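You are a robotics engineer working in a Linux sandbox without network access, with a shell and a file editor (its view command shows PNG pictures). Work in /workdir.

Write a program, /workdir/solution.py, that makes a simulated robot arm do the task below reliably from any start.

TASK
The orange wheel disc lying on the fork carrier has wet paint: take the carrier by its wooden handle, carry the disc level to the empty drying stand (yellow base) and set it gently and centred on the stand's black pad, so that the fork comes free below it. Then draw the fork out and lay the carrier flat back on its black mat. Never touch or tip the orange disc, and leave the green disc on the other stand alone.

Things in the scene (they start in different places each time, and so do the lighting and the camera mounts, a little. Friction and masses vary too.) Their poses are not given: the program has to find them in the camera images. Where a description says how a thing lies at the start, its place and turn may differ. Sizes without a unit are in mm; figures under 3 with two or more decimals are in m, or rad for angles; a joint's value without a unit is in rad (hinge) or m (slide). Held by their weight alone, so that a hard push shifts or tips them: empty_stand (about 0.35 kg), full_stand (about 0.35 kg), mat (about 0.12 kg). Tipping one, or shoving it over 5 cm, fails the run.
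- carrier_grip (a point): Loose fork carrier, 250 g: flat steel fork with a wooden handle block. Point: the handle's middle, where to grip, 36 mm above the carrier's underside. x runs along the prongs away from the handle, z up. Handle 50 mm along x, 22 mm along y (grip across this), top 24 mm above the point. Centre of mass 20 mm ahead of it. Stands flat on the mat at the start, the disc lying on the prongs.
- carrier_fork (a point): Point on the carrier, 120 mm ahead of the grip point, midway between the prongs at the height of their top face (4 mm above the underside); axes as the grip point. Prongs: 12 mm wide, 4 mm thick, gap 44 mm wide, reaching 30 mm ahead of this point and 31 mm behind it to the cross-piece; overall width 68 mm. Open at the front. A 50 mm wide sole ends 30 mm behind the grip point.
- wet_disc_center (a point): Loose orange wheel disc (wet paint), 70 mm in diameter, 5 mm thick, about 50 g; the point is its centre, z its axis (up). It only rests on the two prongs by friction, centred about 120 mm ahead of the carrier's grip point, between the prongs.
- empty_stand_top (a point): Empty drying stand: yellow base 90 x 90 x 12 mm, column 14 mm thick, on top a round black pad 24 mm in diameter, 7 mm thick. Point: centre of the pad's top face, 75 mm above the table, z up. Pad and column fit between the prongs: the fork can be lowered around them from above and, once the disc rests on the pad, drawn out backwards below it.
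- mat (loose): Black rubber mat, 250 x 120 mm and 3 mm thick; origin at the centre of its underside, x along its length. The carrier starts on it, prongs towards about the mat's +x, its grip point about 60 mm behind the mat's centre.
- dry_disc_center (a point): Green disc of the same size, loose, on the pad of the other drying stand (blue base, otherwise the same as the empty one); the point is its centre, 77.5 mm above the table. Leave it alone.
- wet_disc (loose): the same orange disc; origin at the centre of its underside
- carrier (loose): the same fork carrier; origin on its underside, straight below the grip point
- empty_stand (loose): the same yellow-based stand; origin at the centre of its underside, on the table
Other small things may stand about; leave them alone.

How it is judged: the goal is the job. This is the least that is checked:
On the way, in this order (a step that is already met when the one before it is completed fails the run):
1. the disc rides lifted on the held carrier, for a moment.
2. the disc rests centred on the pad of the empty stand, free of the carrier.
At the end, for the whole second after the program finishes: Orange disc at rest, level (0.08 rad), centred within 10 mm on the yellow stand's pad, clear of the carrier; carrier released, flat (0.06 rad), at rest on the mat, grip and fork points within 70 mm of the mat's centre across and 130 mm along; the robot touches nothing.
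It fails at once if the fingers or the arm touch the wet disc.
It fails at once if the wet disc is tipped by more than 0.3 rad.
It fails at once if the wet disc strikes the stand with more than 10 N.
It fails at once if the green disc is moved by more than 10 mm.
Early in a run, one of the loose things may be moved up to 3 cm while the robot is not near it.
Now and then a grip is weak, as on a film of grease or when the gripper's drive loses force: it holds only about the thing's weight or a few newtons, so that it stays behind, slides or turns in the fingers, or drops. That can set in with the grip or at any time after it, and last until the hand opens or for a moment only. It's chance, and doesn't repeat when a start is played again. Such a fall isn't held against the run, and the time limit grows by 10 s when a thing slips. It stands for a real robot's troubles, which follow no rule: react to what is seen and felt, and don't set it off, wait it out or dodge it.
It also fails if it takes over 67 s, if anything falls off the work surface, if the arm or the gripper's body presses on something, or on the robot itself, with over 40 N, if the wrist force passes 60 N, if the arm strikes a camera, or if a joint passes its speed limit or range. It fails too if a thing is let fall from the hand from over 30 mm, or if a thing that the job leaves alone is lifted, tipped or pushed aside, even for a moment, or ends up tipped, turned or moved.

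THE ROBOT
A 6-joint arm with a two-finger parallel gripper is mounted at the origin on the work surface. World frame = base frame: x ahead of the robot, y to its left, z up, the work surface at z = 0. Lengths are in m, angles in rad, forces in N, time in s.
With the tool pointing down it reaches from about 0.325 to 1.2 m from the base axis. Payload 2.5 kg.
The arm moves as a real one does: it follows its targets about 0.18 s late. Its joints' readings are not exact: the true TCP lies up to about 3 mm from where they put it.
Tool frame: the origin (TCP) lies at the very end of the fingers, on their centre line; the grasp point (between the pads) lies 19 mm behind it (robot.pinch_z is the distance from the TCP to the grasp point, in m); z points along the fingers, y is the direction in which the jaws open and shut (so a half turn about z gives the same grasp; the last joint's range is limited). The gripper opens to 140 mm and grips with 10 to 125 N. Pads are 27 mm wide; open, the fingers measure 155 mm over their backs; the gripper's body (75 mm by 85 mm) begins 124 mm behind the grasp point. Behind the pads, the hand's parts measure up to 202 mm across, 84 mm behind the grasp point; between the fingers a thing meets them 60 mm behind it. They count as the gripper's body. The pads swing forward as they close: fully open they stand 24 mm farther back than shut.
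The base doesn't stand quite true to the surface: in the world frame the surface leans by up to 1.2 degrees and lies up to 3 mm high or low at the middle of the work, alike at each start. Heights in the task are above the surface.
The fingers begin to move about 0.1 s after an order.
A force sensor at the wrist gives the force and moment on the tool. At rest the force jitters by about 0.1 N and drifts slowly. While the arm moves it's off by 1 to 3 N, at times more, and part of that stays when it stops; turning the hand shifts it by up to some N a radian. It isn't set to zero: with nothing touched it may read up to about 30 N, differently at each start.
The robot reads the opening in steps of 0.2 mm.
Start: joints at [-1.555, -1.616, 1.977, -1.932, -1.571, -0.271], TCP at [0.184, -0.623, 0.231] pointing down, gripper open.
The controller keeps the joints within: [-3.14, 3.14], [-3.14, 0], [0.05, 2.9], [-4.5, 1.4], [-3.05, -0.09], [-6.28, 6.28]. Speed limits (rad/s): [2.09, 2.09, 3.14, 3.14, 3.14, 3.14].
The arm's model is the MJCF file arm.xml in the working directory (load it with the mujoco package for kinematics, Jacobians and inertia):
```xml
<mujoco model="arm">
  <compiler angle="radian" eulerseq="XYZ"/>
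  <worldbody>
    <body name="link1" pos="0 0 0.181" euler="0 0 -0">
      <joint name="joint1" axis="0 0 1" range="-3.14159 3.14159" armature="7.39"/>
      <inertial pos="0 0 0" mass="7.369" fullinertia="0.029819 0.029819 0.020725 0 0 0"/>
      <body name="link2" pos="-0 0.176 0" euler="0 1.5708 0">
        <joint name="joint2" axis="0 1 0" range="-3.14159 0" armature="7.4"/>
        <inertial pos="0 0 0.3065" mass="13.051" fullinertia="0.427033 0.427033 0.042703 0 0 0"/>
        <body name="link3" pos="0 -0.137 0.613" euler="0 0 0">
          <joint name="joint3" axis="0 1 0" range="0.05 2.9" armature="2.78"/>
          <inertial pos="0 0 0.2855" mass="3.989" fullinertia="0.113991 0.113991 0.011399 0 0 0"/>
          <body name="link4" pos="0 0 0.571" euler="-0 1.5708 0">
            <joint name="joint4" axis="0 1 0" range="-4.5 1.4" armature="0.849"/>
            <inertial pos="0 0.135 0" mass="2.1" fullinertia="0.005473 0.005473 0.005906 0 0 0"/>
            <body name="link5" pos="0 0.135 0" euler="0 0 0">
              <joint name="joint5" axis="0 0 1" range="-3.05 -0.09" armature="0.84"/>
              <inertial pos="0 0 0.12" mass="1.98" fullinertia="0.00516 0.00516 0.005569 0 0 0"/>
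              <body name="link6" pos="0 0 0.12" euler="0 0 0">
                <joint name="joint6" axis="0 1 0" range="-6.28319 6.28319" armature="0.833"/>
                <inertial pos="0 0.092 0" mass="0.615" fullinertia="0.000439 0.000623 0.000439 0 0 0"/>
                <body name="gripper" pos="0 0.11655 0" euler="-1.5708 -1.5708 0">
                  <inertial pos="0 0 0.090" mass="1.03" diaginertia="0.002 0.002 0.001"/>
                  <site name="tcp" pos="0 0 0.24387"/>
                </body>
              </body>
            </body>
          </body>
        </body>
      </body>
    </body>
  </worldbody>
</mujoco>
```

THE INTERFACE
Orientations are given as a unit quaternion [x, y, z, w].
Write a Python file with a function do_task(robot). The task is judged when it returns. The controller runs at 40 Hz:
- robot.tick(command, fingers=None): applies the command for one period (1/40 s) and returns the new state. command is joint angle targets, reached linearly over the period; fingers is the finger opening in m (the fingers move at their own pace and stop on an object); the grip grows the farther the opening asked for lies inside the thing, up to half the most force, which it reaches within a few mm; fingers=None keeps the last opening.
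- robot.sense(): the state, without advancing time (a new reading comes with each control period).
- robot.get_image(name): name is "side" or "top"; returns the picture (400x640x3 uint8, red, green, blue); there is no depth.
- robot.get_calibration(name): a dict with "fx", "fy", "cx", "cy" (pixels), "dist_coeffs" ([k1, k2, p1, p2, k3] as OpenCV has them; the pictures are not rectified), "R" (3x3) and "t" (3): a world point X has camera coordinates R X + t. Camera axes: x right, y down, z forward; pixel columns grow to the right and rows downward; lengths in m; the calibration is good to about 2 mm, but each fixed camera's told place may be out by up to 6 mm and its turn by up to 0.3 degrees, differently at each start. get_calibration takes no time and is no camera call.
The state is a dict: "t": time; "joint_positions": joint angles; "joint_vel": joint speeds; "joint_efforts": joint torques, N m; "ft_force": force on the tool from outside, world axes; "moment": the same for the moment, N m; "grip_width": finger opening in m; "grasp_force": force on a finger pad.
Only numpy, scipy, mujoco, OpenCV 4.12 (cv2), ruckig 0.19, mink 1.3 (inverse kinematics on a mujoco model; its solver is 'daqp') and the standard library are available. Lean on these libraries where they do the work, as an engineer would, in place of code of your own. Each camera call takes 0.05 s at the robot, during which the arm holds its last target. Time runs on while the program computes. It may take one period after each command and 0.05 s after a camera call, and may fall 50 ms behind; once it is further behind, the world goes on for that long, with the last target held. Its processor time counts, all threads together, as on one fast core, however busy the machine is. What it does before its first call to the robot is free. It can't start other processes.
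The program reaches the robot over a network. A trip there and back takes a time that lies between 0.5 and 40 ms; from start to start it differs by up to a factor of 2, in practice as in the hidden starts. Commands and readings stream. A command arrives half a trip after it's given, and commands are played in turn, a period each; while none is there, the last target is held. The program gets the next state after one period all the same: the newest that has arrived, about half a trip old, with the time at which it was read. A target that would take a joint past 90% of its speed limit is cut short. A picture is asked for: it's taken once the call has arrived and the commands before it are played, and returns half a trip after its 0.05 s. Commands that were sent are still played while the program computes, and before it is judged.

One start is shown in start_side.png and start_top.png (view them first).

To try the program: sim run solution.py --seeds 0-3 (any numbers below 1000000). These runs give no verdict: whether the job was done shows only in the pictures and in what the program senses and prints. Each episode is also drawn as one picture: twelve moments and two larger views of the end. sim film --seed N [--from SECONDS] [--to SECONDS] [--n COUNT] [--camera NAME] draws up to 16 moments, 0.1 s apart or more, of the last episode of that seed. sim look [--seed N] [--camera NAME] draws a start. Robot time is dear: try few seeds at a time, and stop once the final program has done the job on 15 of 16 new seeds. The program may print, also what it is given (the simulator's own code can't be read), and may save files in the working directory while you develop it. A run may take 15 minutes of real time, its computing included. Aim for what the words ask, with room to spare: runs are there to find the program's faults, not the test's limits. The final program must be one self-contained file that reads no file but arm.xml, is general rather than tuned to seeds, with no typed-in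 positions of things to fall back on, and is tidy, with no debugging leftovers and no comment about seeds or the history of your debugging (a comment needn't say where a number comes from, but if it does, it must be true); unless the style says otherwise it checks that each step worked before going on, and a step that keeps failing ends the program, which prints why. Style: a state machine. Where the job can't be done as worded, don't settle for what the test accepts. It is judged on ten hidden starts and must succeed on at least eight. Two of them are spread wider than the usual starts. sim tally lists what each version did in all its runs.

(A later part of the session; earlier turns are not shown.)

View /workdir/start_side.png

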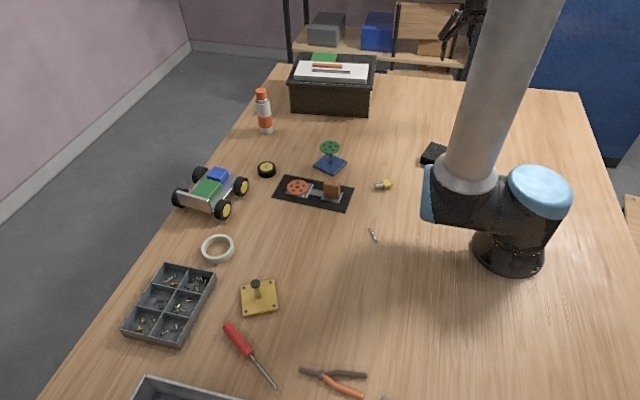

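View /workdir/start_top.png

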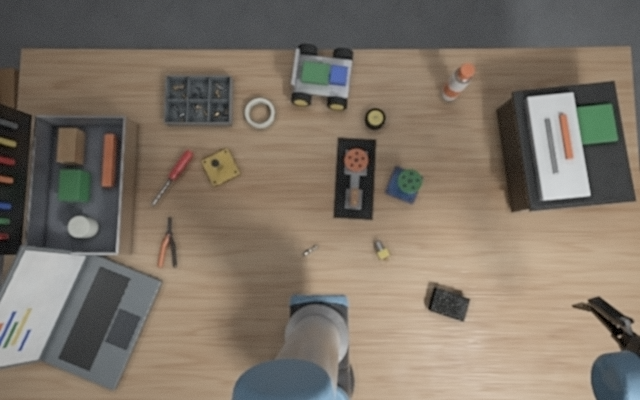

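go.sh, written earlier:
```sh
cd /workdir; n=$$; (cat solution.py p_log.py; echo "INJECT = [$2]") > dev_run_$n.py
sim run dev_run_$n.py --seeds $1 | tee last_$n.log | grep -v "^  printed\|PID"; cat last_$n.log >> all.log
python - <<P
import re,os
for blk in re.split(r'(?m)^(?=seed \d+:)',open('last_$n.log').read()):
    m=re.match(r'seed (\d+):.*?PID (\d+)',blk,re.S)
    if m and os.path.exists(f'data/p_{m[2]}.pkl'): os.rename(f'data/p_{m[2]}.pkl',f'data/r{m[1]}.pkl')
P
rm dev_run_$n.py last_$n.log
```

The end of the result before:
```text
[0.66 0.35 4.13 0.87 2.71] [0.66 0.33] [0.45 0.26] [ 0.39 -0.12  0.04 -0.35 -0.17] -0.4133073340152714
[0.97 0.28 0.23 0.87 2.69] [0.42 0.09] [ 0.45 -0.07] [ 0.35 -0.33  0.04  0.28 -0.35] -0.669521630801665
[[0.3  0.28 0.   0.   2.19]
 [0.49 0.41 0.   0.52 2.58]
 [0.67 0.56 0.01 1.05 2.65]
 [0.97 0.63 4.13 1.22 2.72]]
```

```bash
cd /workdir; cat > ends.py <<'E'
import sys,re,cv2,numpy as np
P=re.findall(r'seed (\d+) drawn, picture: (\S+)',open(sys.argv[1]).read()); T=[]
for s,p in P:
    im=cv2.imread(p); t=im[770:960,130:470]; u=im[790:1060,770:1040]
    im=np.hstack([cv2.resize(t,None,fx=1.8,fy=1.8),cv2.resize(u,(342,342))]); cv2.putText(im,s,(5,22),0,.8,(255,255,255),2); T.append(im)
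if len(T)%2: T.append(T[0]*0)
cv2.imwrite('z1.png',np.vstack([np.hstack(T[i:i+2]) for i in range(0,len(T),2)]))
E
sim run solution.py --seeds 100-107 > v1.log; grep -v "drawn\|printed" v1.log; python ends.py v1.log; sim tally | tail -2
```

View /workdir/z1.png

```text
seed 100: ran (27.56 s, 0.96 s of it while the program computed)
  peaks (forces smoothed over 0.04 s; joint_speed as a share of its limit): {'wrist_N': 17.36, 'joint_speed': 0.38}
     26.0 s INSPECT: done; the disc is 0.7 mm off the pad's centre
seed 101: ran (28.71 s, 0.97 s of it while the program computed)
  peaks (forces smoothed over 0.04 s; joint_speed as a share of its limit): {'wrist_N': 12.17, 'joint_speed': 0.55}
     27.1 s INSPECT: done; the disc is 0.8 mm off the pad's centre
seed 102: ran (28.16 s, 0.96 s of it while the program computed)
  peaks (forces smoothed over 0.04 s; joint_speed as a share of its limit): {'wrist_N': 11.78, 'joint_speed': 0.51}
     26.6 s INSPECT: done; the disc is 1.2 mm off the pad's centre
seed 103: ran (30.52 s, 0.94 s of it while the program computed)
  peaks (forces smoothed over 0.04 s; joint_speed as a share of its limit): {'wrist_N': 12.03, 'joint_speed': 0.61}
     28.9 s INSPECT: done; the disc is 1.2 mm off the pad's centre
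seed 104: ran (28.64 s, 0.71 s of it while the program computed)
  peaks (forces smoothed over 0.04 s; joint_speed as a share of its limit): {'wrist_N': 14.03, 'joint_speed': 0.63}
     27.1 s INSPECT: done; the disc is 1.3 mm off the pad's centre
seed 105: ran (29.08 s, 0.69 s of it while the program computed)
  peaks (forces smoothed over 0.04 s; joint_speed as a share of its limit): {'wrist_N': 7.48, 'joint_speed': 0.52}
     27.5 s INSPECT: done; the disc is 1.6 mm off the pad's centre
seed 106: ran (27.33 s, 0.69 s of it while the program computed)
  peaks (forces smoothed over 0.04 s; joint_speed as a share of its limit): {'wrist_N': 15.04, 'joint_speed': 0.5}
     25.8 s INSPECT: done; the disc is 0.6 mm off the pad's centre
seed 107: ran (28.92 s, 0.6 s of it while the program computed)
  peaks (forces smoothed over 0.04 s; joint_speed as a share of its limit): {'wrist_N': 14.83, 'joint_speed': 0.48}
     27.4 s INSPECT: done; the disc is 1.2 mm off the pad's centre
8 run
version 13, dev_run_30779.py: 1 runs, on seeds 18; peak wrist force 15 N, highest fall 42 mm, largest shift of a thing to be left alone 0 mm
version 14, solution.py as it stands: 8 runs, on seeds 100-107; peak wrist force 17 N, highest fall 0 mm, largest shift of a thing to be left alone 0 mm
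```

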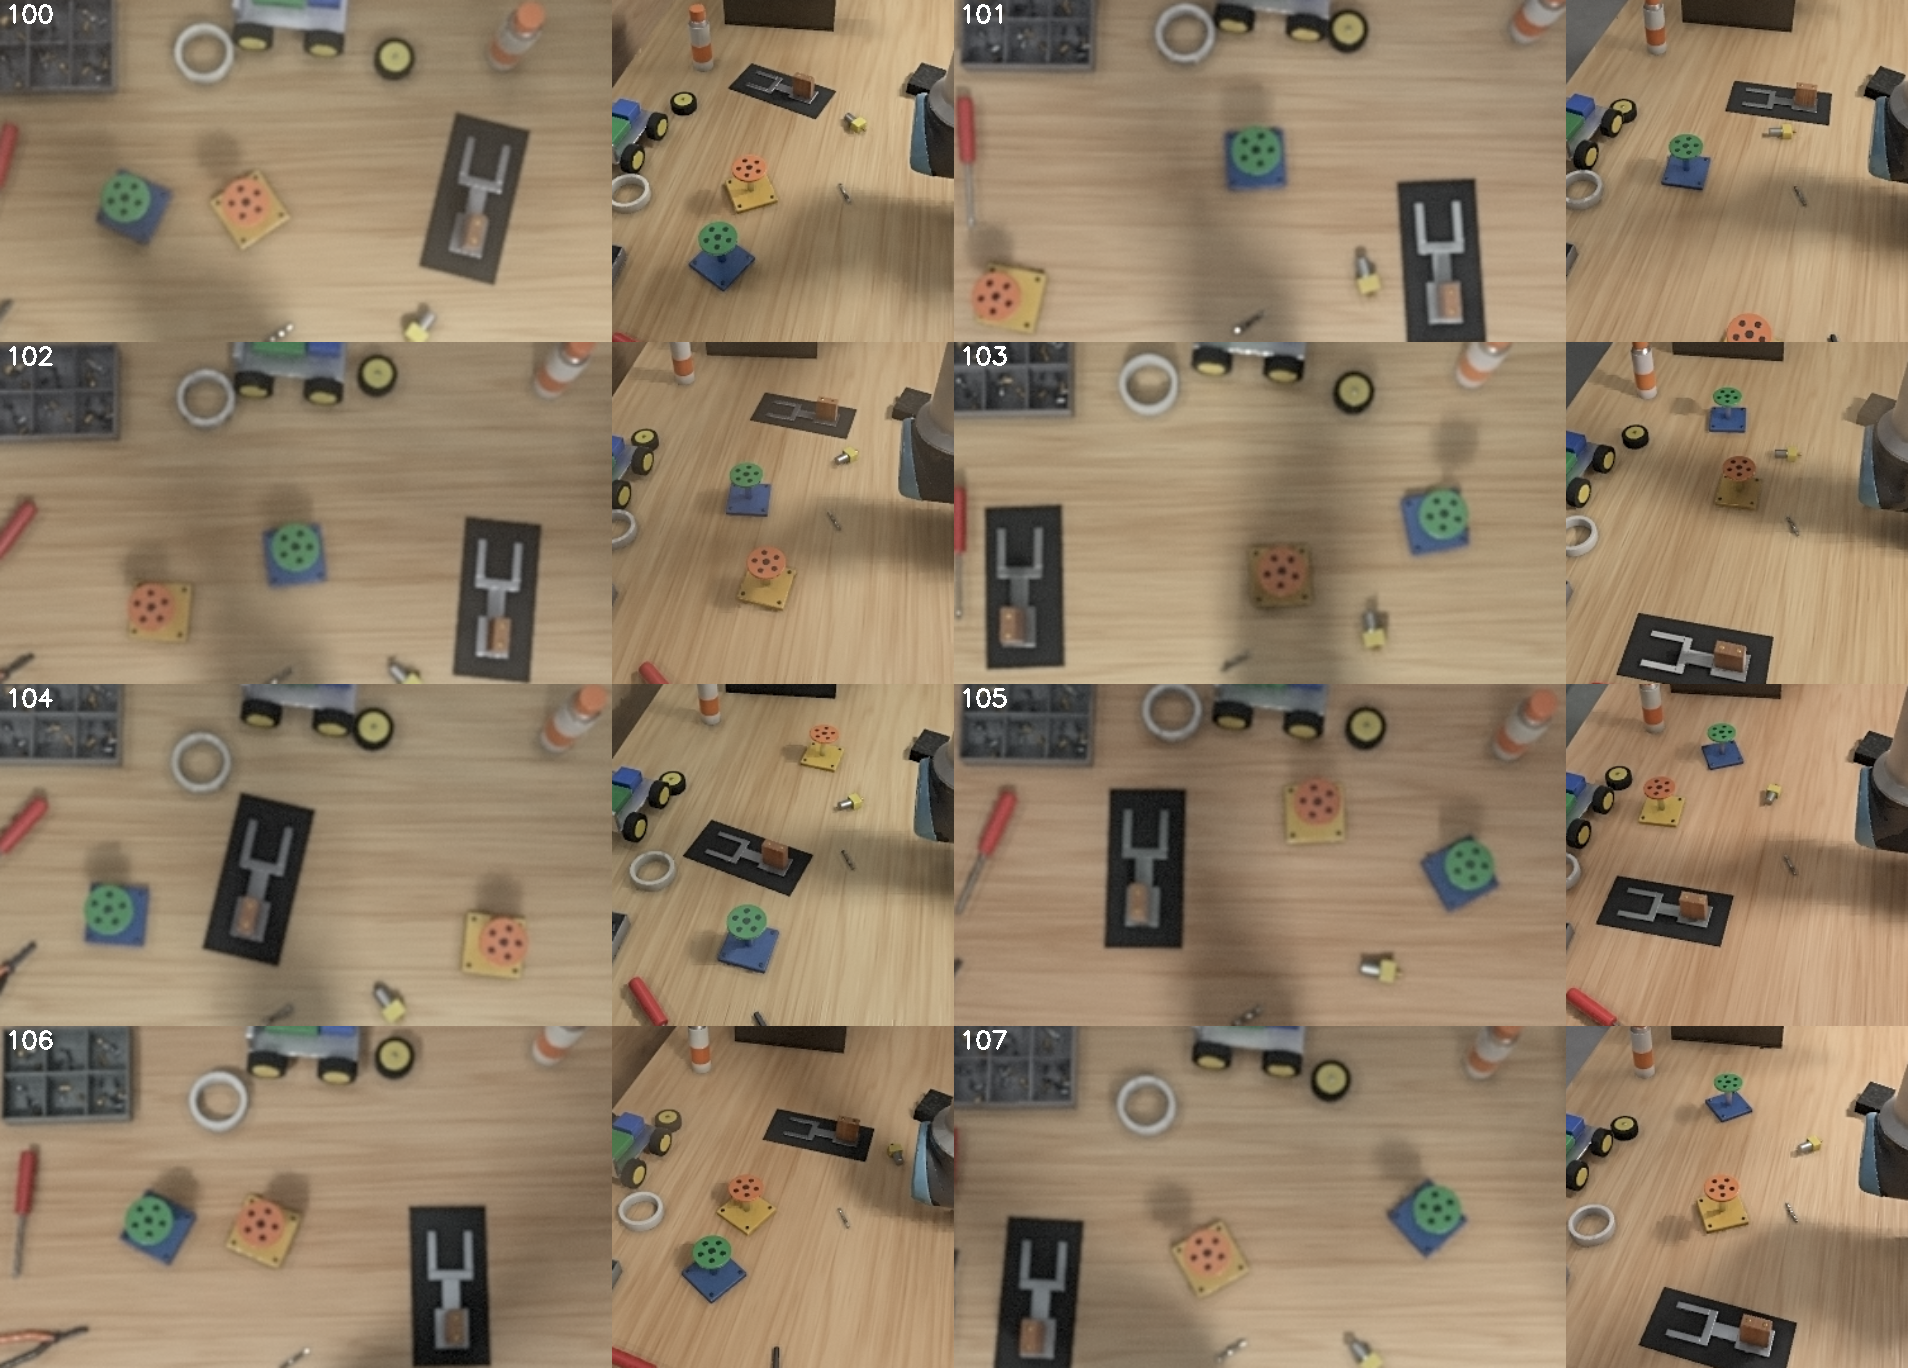

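```bash
cd /workdir; cat >> p_log.py <<'E'
_al = Job.do_align
def _align(self):
    r = _al(self)
    if r is State.LOWER and OFFSET: self.touchdown = shifted(self.touchdown, OFFSET.pop())
    return r
Job.do_align = _align
OFFSET = []
E
(bash go.sh 21 "('grip',46,60,0.0213),('lower',14,2,0.0226)" > o1.txt &
bash go.sh 22 "]; OFFSET=[0.0075" > o2.txt & wait); cat o1.txt o2.txt
python - <<'E'
import cv2,numpy as np,re
p=re.search(r'seed 103 drawn, picture: (\S+)',open('v1.log').read())[1]; im=cv2.imread(p)[...,::-1].astype(float)
for name,(x,y),box in(('top',(130+(1281-954)/1.8,770+(573-342)/1.8),im[780:980,100:500]),('side',(770+(1740-1566)*270/342,790+(467-342)*270/342),im[800:1050,800:950])):
    x,y=int(x),int(y); c=np.percentile(im[y-5:y+6,x-7:x+8].reshape(-1,3),60,axis=0); t=np.median(box.reshape(-1,3),0); L=np.log((c+8)/(t+8)); print(name,c,t,L[0]-L[1],L[1]-L[2],L.mean())
E
```

```text
seed 21: ran (36.16 s, 0.76 s of it while the program computed)
  peaks (forces smoothed over 0.04 s; joint_speed as a share of its limit): {'wrist_N': 13.45, 'joint_speed': 0.35}
         0.0 survey dF 0  [ 0.4771 -0.1339  0.0411 -0.3037 -0.17  ] yaw -0.14 c0.63 c0.70 c0.75 c0.55 c0.57 m0.97 c0.76 m0.96 c0.75 m0.89 c0.80 m0.92 c0.74 m0.94 m0.87 m0.73 m0.59
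         0.0 reach dF 3   c0.78 m0.92 c0.77 m0.89 [[0.0, -0.3], [0.1, -0.0]]
       INJECT ('grip', 46, 60, 0.0213) 6.1083
      7.3 s GRIP: the grip is weak; back to GRIP
         5.0 grip dF 12  
         7.3 grip dF 14  
         8.7 lift dF 12   c0.78 m0.90 c0.78 m0.95 c0.72 m0.88
        10.1 carry dF 3  
        12.3 align dF 0  [ 0.077   0.0201 -0.0501] c0.82 m0.96 c0.78 m0.90 c0.67 m0.95 c0.68 m0.90
       INJECT ('lower', 14, 2, 0.0226) 12.85
     14.8 s LOWER: the carrier slipped on the way to the pad; back to ALIGN
        12.3 lower dF 6 SLIP 
     16.1 s ALIGN: the fork had dipped and was raised by 0.08 rad; back to CARRY
        14.8 align dF 1 SLIP [ 0.077   0.0201 -0.0501] c0.82 m0.95 c0.79 m0.90 c0.67 m0.95 c0.70 m0.89
        16.1 carry dF 0 SLIP 
        16.2 align dF 0 SLIP [ 0.0733  0.0193 -0.0495] c0.81 m0.93 c0.78 m0.92 c0.64 m0.95 c0.69 m0.90
        16.2 lower dF 2 SLIP  c0.83 m0.95 c0.72 m0.92 [[0.3, -0.4], [0.3, -1.5]]
        19.1 withdraw dF 1 SLIP  c0.77 m0.95 c0.68 m0.93 [[-0.0, -0.4], [0.3, -1.4]]
        20.7 return dF 3 SLIP 
     23.4 s LAY: the carrier has slipped, so it is lowered by feel
        23.4 lay dF 17  dz 0.0075 gf [15.5 15.5]
     34.5 s INSPECT: done; the disc is 1.5 mm off the pad's centre
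        31.1 inspect dF 3  [-0.0618  0.0056] 0.002 c0.78 m0.95 c0.77 m0.92 [[0.2, -0.1], [0.4, -1.5]] c0.65 m0.98 c0.54 m0.88
seed 21 drawn, picture: /workdir/pics/film_57_21.png
1 run
seed 22: ran (33.2 s, 0.68 s of it while the program computed)
  peaks (forces smoothed over 0.04 s; joint_speed as a share of its limit): {'wrist_N': 14.15, 'joint_speed': 0.29}
         0.0 survey dF 0  [ 0.4599 -0.1948  0.0402  0.0713 -0.17  ] yaw 0.18 c0.75 c0.73 c0.87 c0.53 c0.58 m0.93 c0.84 m0.97 c0.67 m0.88 c0.78 m0.96 c0.72 m0.92 m0.85 m0.67 m0.58
         0.0 reach dF 4   c0.83 m0.97 c0.66 m0.87 [[-0.2, 0.1], [0.0, 0.1]]
         5.1 grip dF 16  
         6.5 lift dF 16   c0.67 m0.89 c0.79 m0.94 c0.76 m0.88
         7.9 carry dF 3  
        10.1 align dF 0  [ 0.0907  0.0014 -0.049 ] c0.84 m0.97 c0.76 m0.92 c0.73 m0.92 c0.72 m0.95
     16.0 s LOWER: the disc isn't centred on the pad; back to ALIGN
        10.1 lower dF 2   c0.83 m0.97 c0.71 m0.93 [[7.4, -0.4], [7.4, 0.3]]
        16.0 align dF 0  [ 0.0833  0.0013 -0.049 ] c0.85 m0.97 c0.76 m0.91 c0.73 m0.93 c0.72 m0.95
        16.0 lower dF 2   c0.83 m0.97 c0.72 m0.92 [[-0.1, -0.3], [-0.0, 0.0]]
        19.0 withdraw dF 1   c0.77 m0.96 c0.79 m0.92 [[-0.1, -0.3], [0.0, -0.0]]
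        20.6 return dF 3  
        23.3 lay dF 17  dz 0.0002 gf [18.5 18.5]
     31.6 s INSPECT: done; the disc is 0.4 mm off the pad's centre
        28.1 inspect dF 3  [-0.0629 -0.0011] 0.010 c0.71 m0.96 c0.76 m0.89 [[-0.1, -0.4], [-0.1, -0.0]] c0.66 m0.93 c0.65 m0.88
seed 22 drawn, picture: /workdir/pics/film_58_22.png
1 run
top [123.  85.  66.] [167. 146. 117.] 0.21476445853801063 0.0198955348377583 -0.43939680136028897
side [120.  80.  56.] [163. 137. 103.] 0.20976363535932524 0.05125019001029435 -0.4465591128260244
```

```bash
cd /workdir; sim run solution.py --seeds 108-115 > v2.log; grep -v "drawn\|printed" v2.log; python ends.py v2.log; sim tally
```

View /workdir/z1.png

```text
seed 108: ran (31.02 s, 0.58 s of it while the program computed)
  peaks (forces smoothed over 0.04 s; joint_speed as a share of its limit): {'wrist_N': 18.25, 'joint_speed': 0.41}
      8.3 s GRIP: the grip is weak; back to GRIP
     29.4 s INSPECT: done; the disc is 0.8 mm off the pad's centre
seed 109: ran (27.52 s, 0.77 s of it while the program computed)
  peaks (forces smoothed over 0.04 s; joint_speed as a share of its limit): {'wrist_N': 26.31, 'joint_speed': 0.53}
     25.9 s INSPECT: done; the disc is 2.2 mm off the pad's centre
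seed 110: ran (27.88 s, 0.69 s of it while the program computed)
  peaks (forces smoothed over 0.04 s; joint_speed as a share of its limit): {'wrist_N': 9.17, 'joint_speed': 0.65}
     26.3 s INSPECT: done; the disc is 1.9 mm off the pad's centre
seed 111: ran (29.62 s, 0.78 s of it while the program computed)
  peaks (forces smoothed over 0.04 s; joint_speed as a share of its limit): {'wrist_N': 19.76, 'joint_speed': 0.66}
     28.0 s INSPECT: done; the disc is 0.9 mm off the pad's centre
seed 112: ran (29.32 s, 0.68 s of it while the program computed)
  peaks (forces smoothed over 0.04 s; joint_speed as a share of its limit): {'wrist_N': 18.12, 'joint_speed': 0.66}
     27.7 s INSPECT: done; the disc is 2.0 mm off the pad's centre
seed 113: ran (39.66 s, 0.72 s of it while the program computed)
  peaks (forces smoothed over 0.04 s; joint_speed as a share of its limit): {'wrist_N': 9.12, 'joint_speed': 0.56}
     16.6 s LIFT: the carrier slipped as it was lifted; back to GRIP
     38.1 s INSPECT: done; the disc is 1.5 mm off the pad's centre
seed 114: ran (33.4 s, 0.72 s of it while the program computed)
  peaks (forces smoothed over 0.04 s; joint_speed as a share of its limit): {'wrist_N': 13.17, 'joint_speed': 0.48}
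      8.7 s GRIP: the grip is weak; back to GRIP
     31.8 s INSPECT: done; the disc is 0.7 mm off the pad's centre
seed 115: ran (28.73 s, 0.68 s of it while the program computed)
  peaks (forces smoothed over 0.04 s; joint_speed as a share of its limit): {'wrist_N': 15.54, 'joint_speed': 0.48}
     27.1 s INSPECT: done; the disc is 2.8 mm off the pad's centre
8 run
versions 1-4: 36 runs
version 5, dev_run_19895.py: 4 runs, on seeds 10-13; peak wrist force 16 N, highest fall 0 mm, largest shift of a thing to be left alone 0 mm
version 6, dev_run_24824.py: 1 runs, on seeds 17; peak wrist force 11 N, highest fall 34 mm, largest shift of a thing to be left alone 0 mm
version 7, dev_run_24823.py: 1 runs, on seeds 16; peak wrist force 10 N, highest fall 87 mm, largest shift of a thing to be left alone 51 mm
version 8, dev_run_24822.py: 1 runs, on seeds 15; peak wrist force 39 N, highest fall 10 mm, largest shift of a thing to be left alone 0 mm
version 9, dev_run_24821.py: 1 runs, on seeds 14; peak wrist force 13 N, highest fall 9 mm, largest shift of a thing to be left alone 0 mm
version 10, dev_run_30781.py: 1 runs, on seeds 20; peak wrist force 8 N, highest fall 11 mm, largest shift of a thing to be left alone 0 mm
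version 11, dev_run_30780.py: 1 runs, on seeds 19; peak wrist force 10 N, highest fall 2 mm, largest shift of a thing to be left alone 0 mm
version 12, dev_run_30778.py: 1 runs, on seeds 17; peak wrist force 11 N, highest fall 34 mm, largest shift of a thing to be left alone 0 mm
version 13, dev_run_30779.py: 1 runs, on seeds 18; peak wrist force 15 N, highest fall 42 mm, largest shift of a thing to be left alone 0 mm
version 14, solution.py as it stands: 16 runs, on seeds 100-115; peak wrist force 26 N, highest fall 2 mm, largest shift of a thing to be left alone 0 mm
version 15, dev_run_13799.py: 1 runs, on seeds 22; peak wrist force 14 N, highest fall 0 mm, largest shift of a thing to be left alone 0 mm
version 16, dev_run_13798.py: 1 runs, on seeds 21; peak wrist force 13 N, highest fall 4 mm, largest shift of a thing to be left alone 0 mm
```

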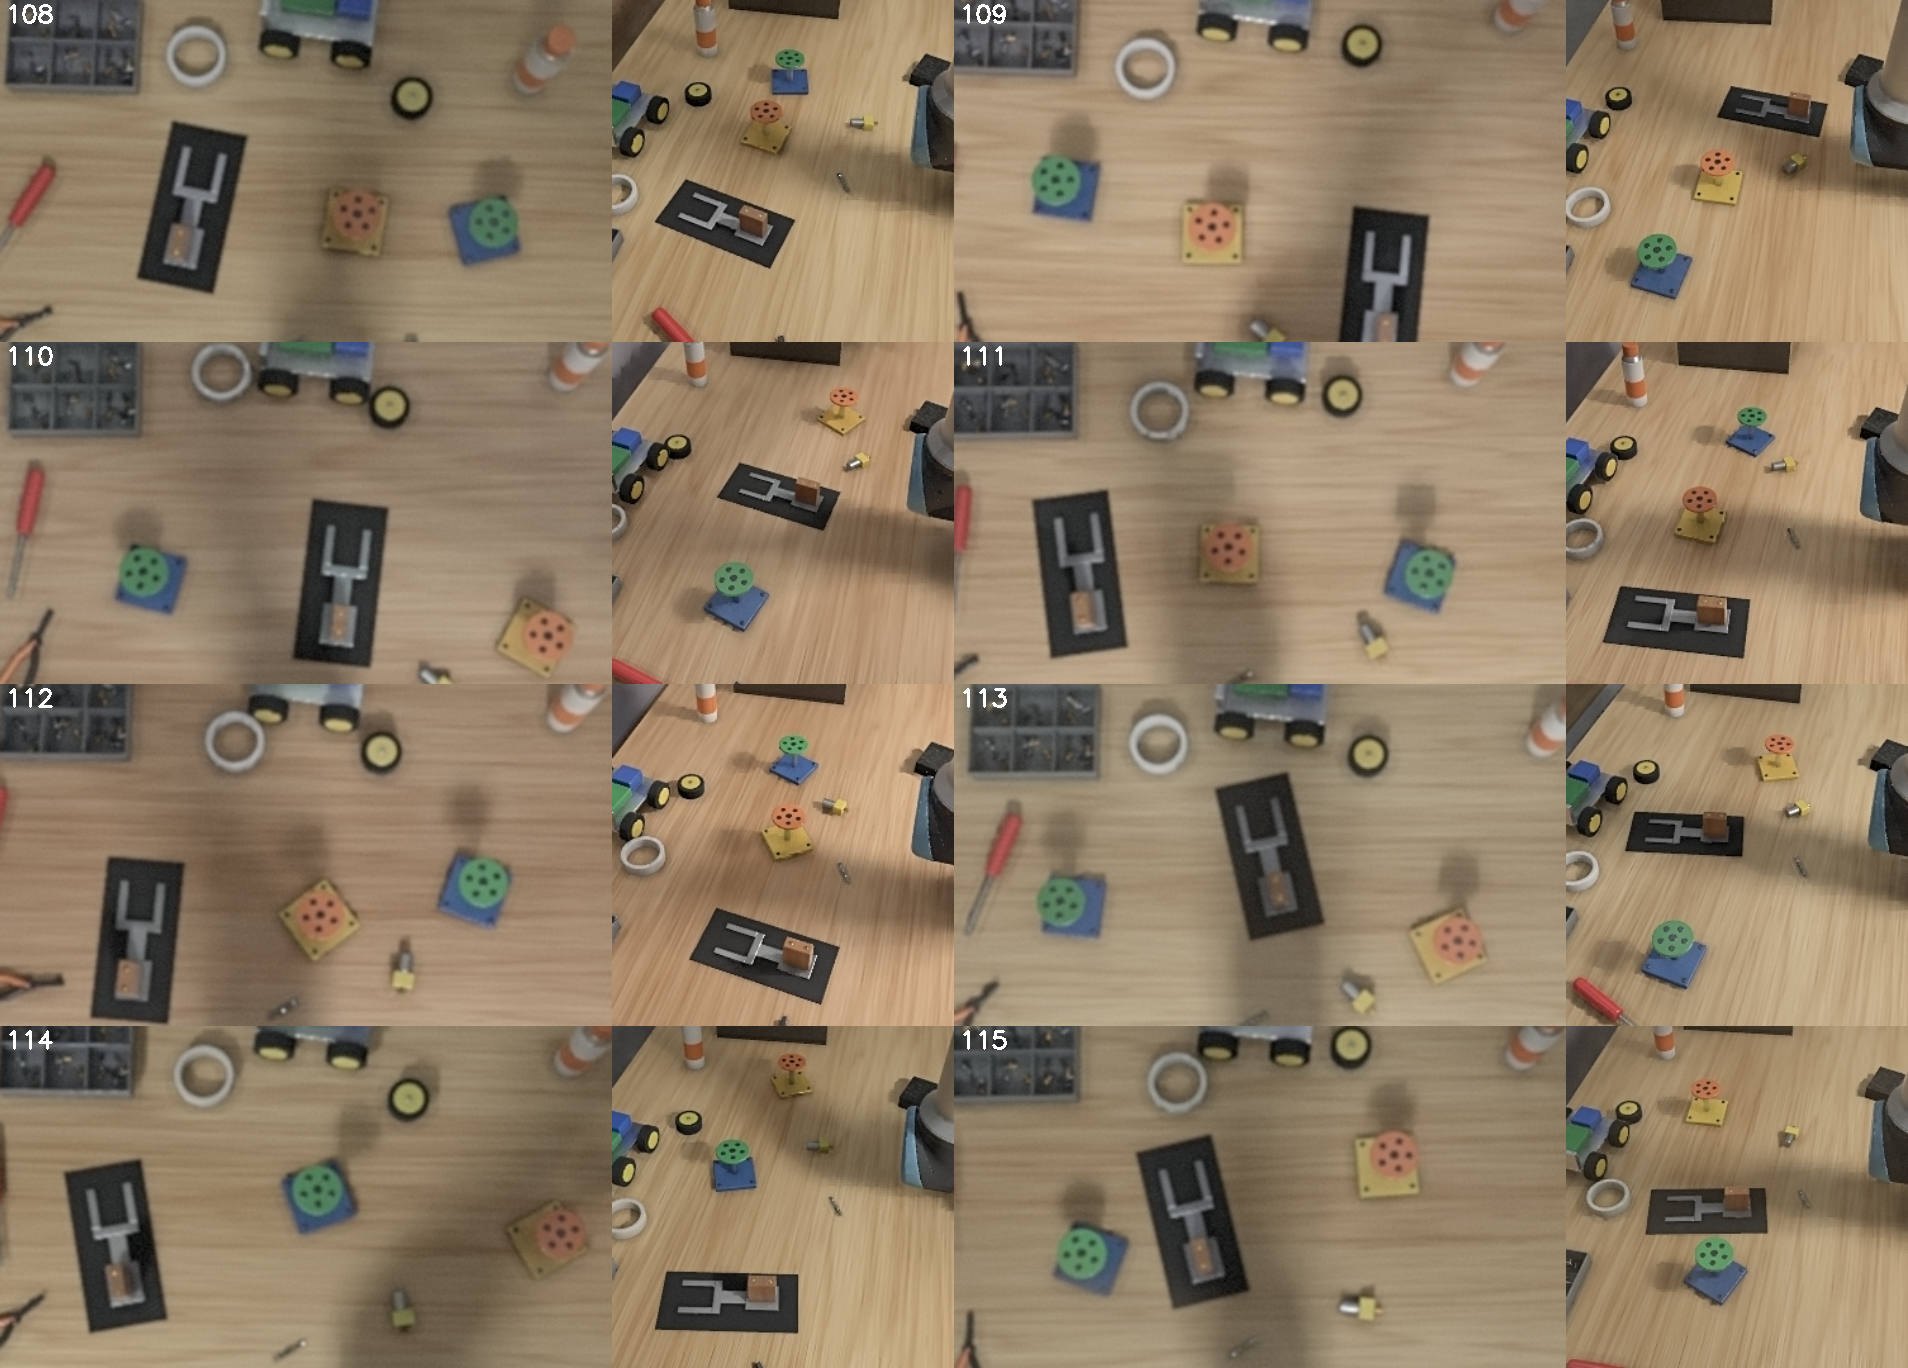

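```bash
cd /workdir; grep -n -i "seed\|debug\|DBG\|pickle\|open(\|TODO" solution.py; grep -n "^import\|^from\|print(" solution.py; wc -l solution.py; mkdir -p dev && mv dev[0-9]*.py dev_run.py p_*.py old_solution.py vis.py probe.py plot.py crop.py ends.py go.sh *.log o?.txt z?.png m?.png *.pkl data looks dev/ 2>/dev/null; rm -rf __pycache__; ls; sim tally | grep "as it stands"
```

```text
8:from collections import Counter
9:from enum import Enum, auto
11:import cv2
12:import mink
13:import mujoco
14:import numpy as np
15:import ruckig
16:from scipy.optimize import least_squares
17:from scipy.special import expit
698:        print(f"{self.arm.state['t']:5.1f} s {self.state.name}: {message}")
990 solution.py
arm.xml
dev
pics
solution.py
start_side.png
start_top.png
version 14, solution.py as it stands: 16 runs, on seeds 100-115; peak wrist force 26 N, highest fall 2 mm, largest shift of a thing to be left alone 0 mm
```

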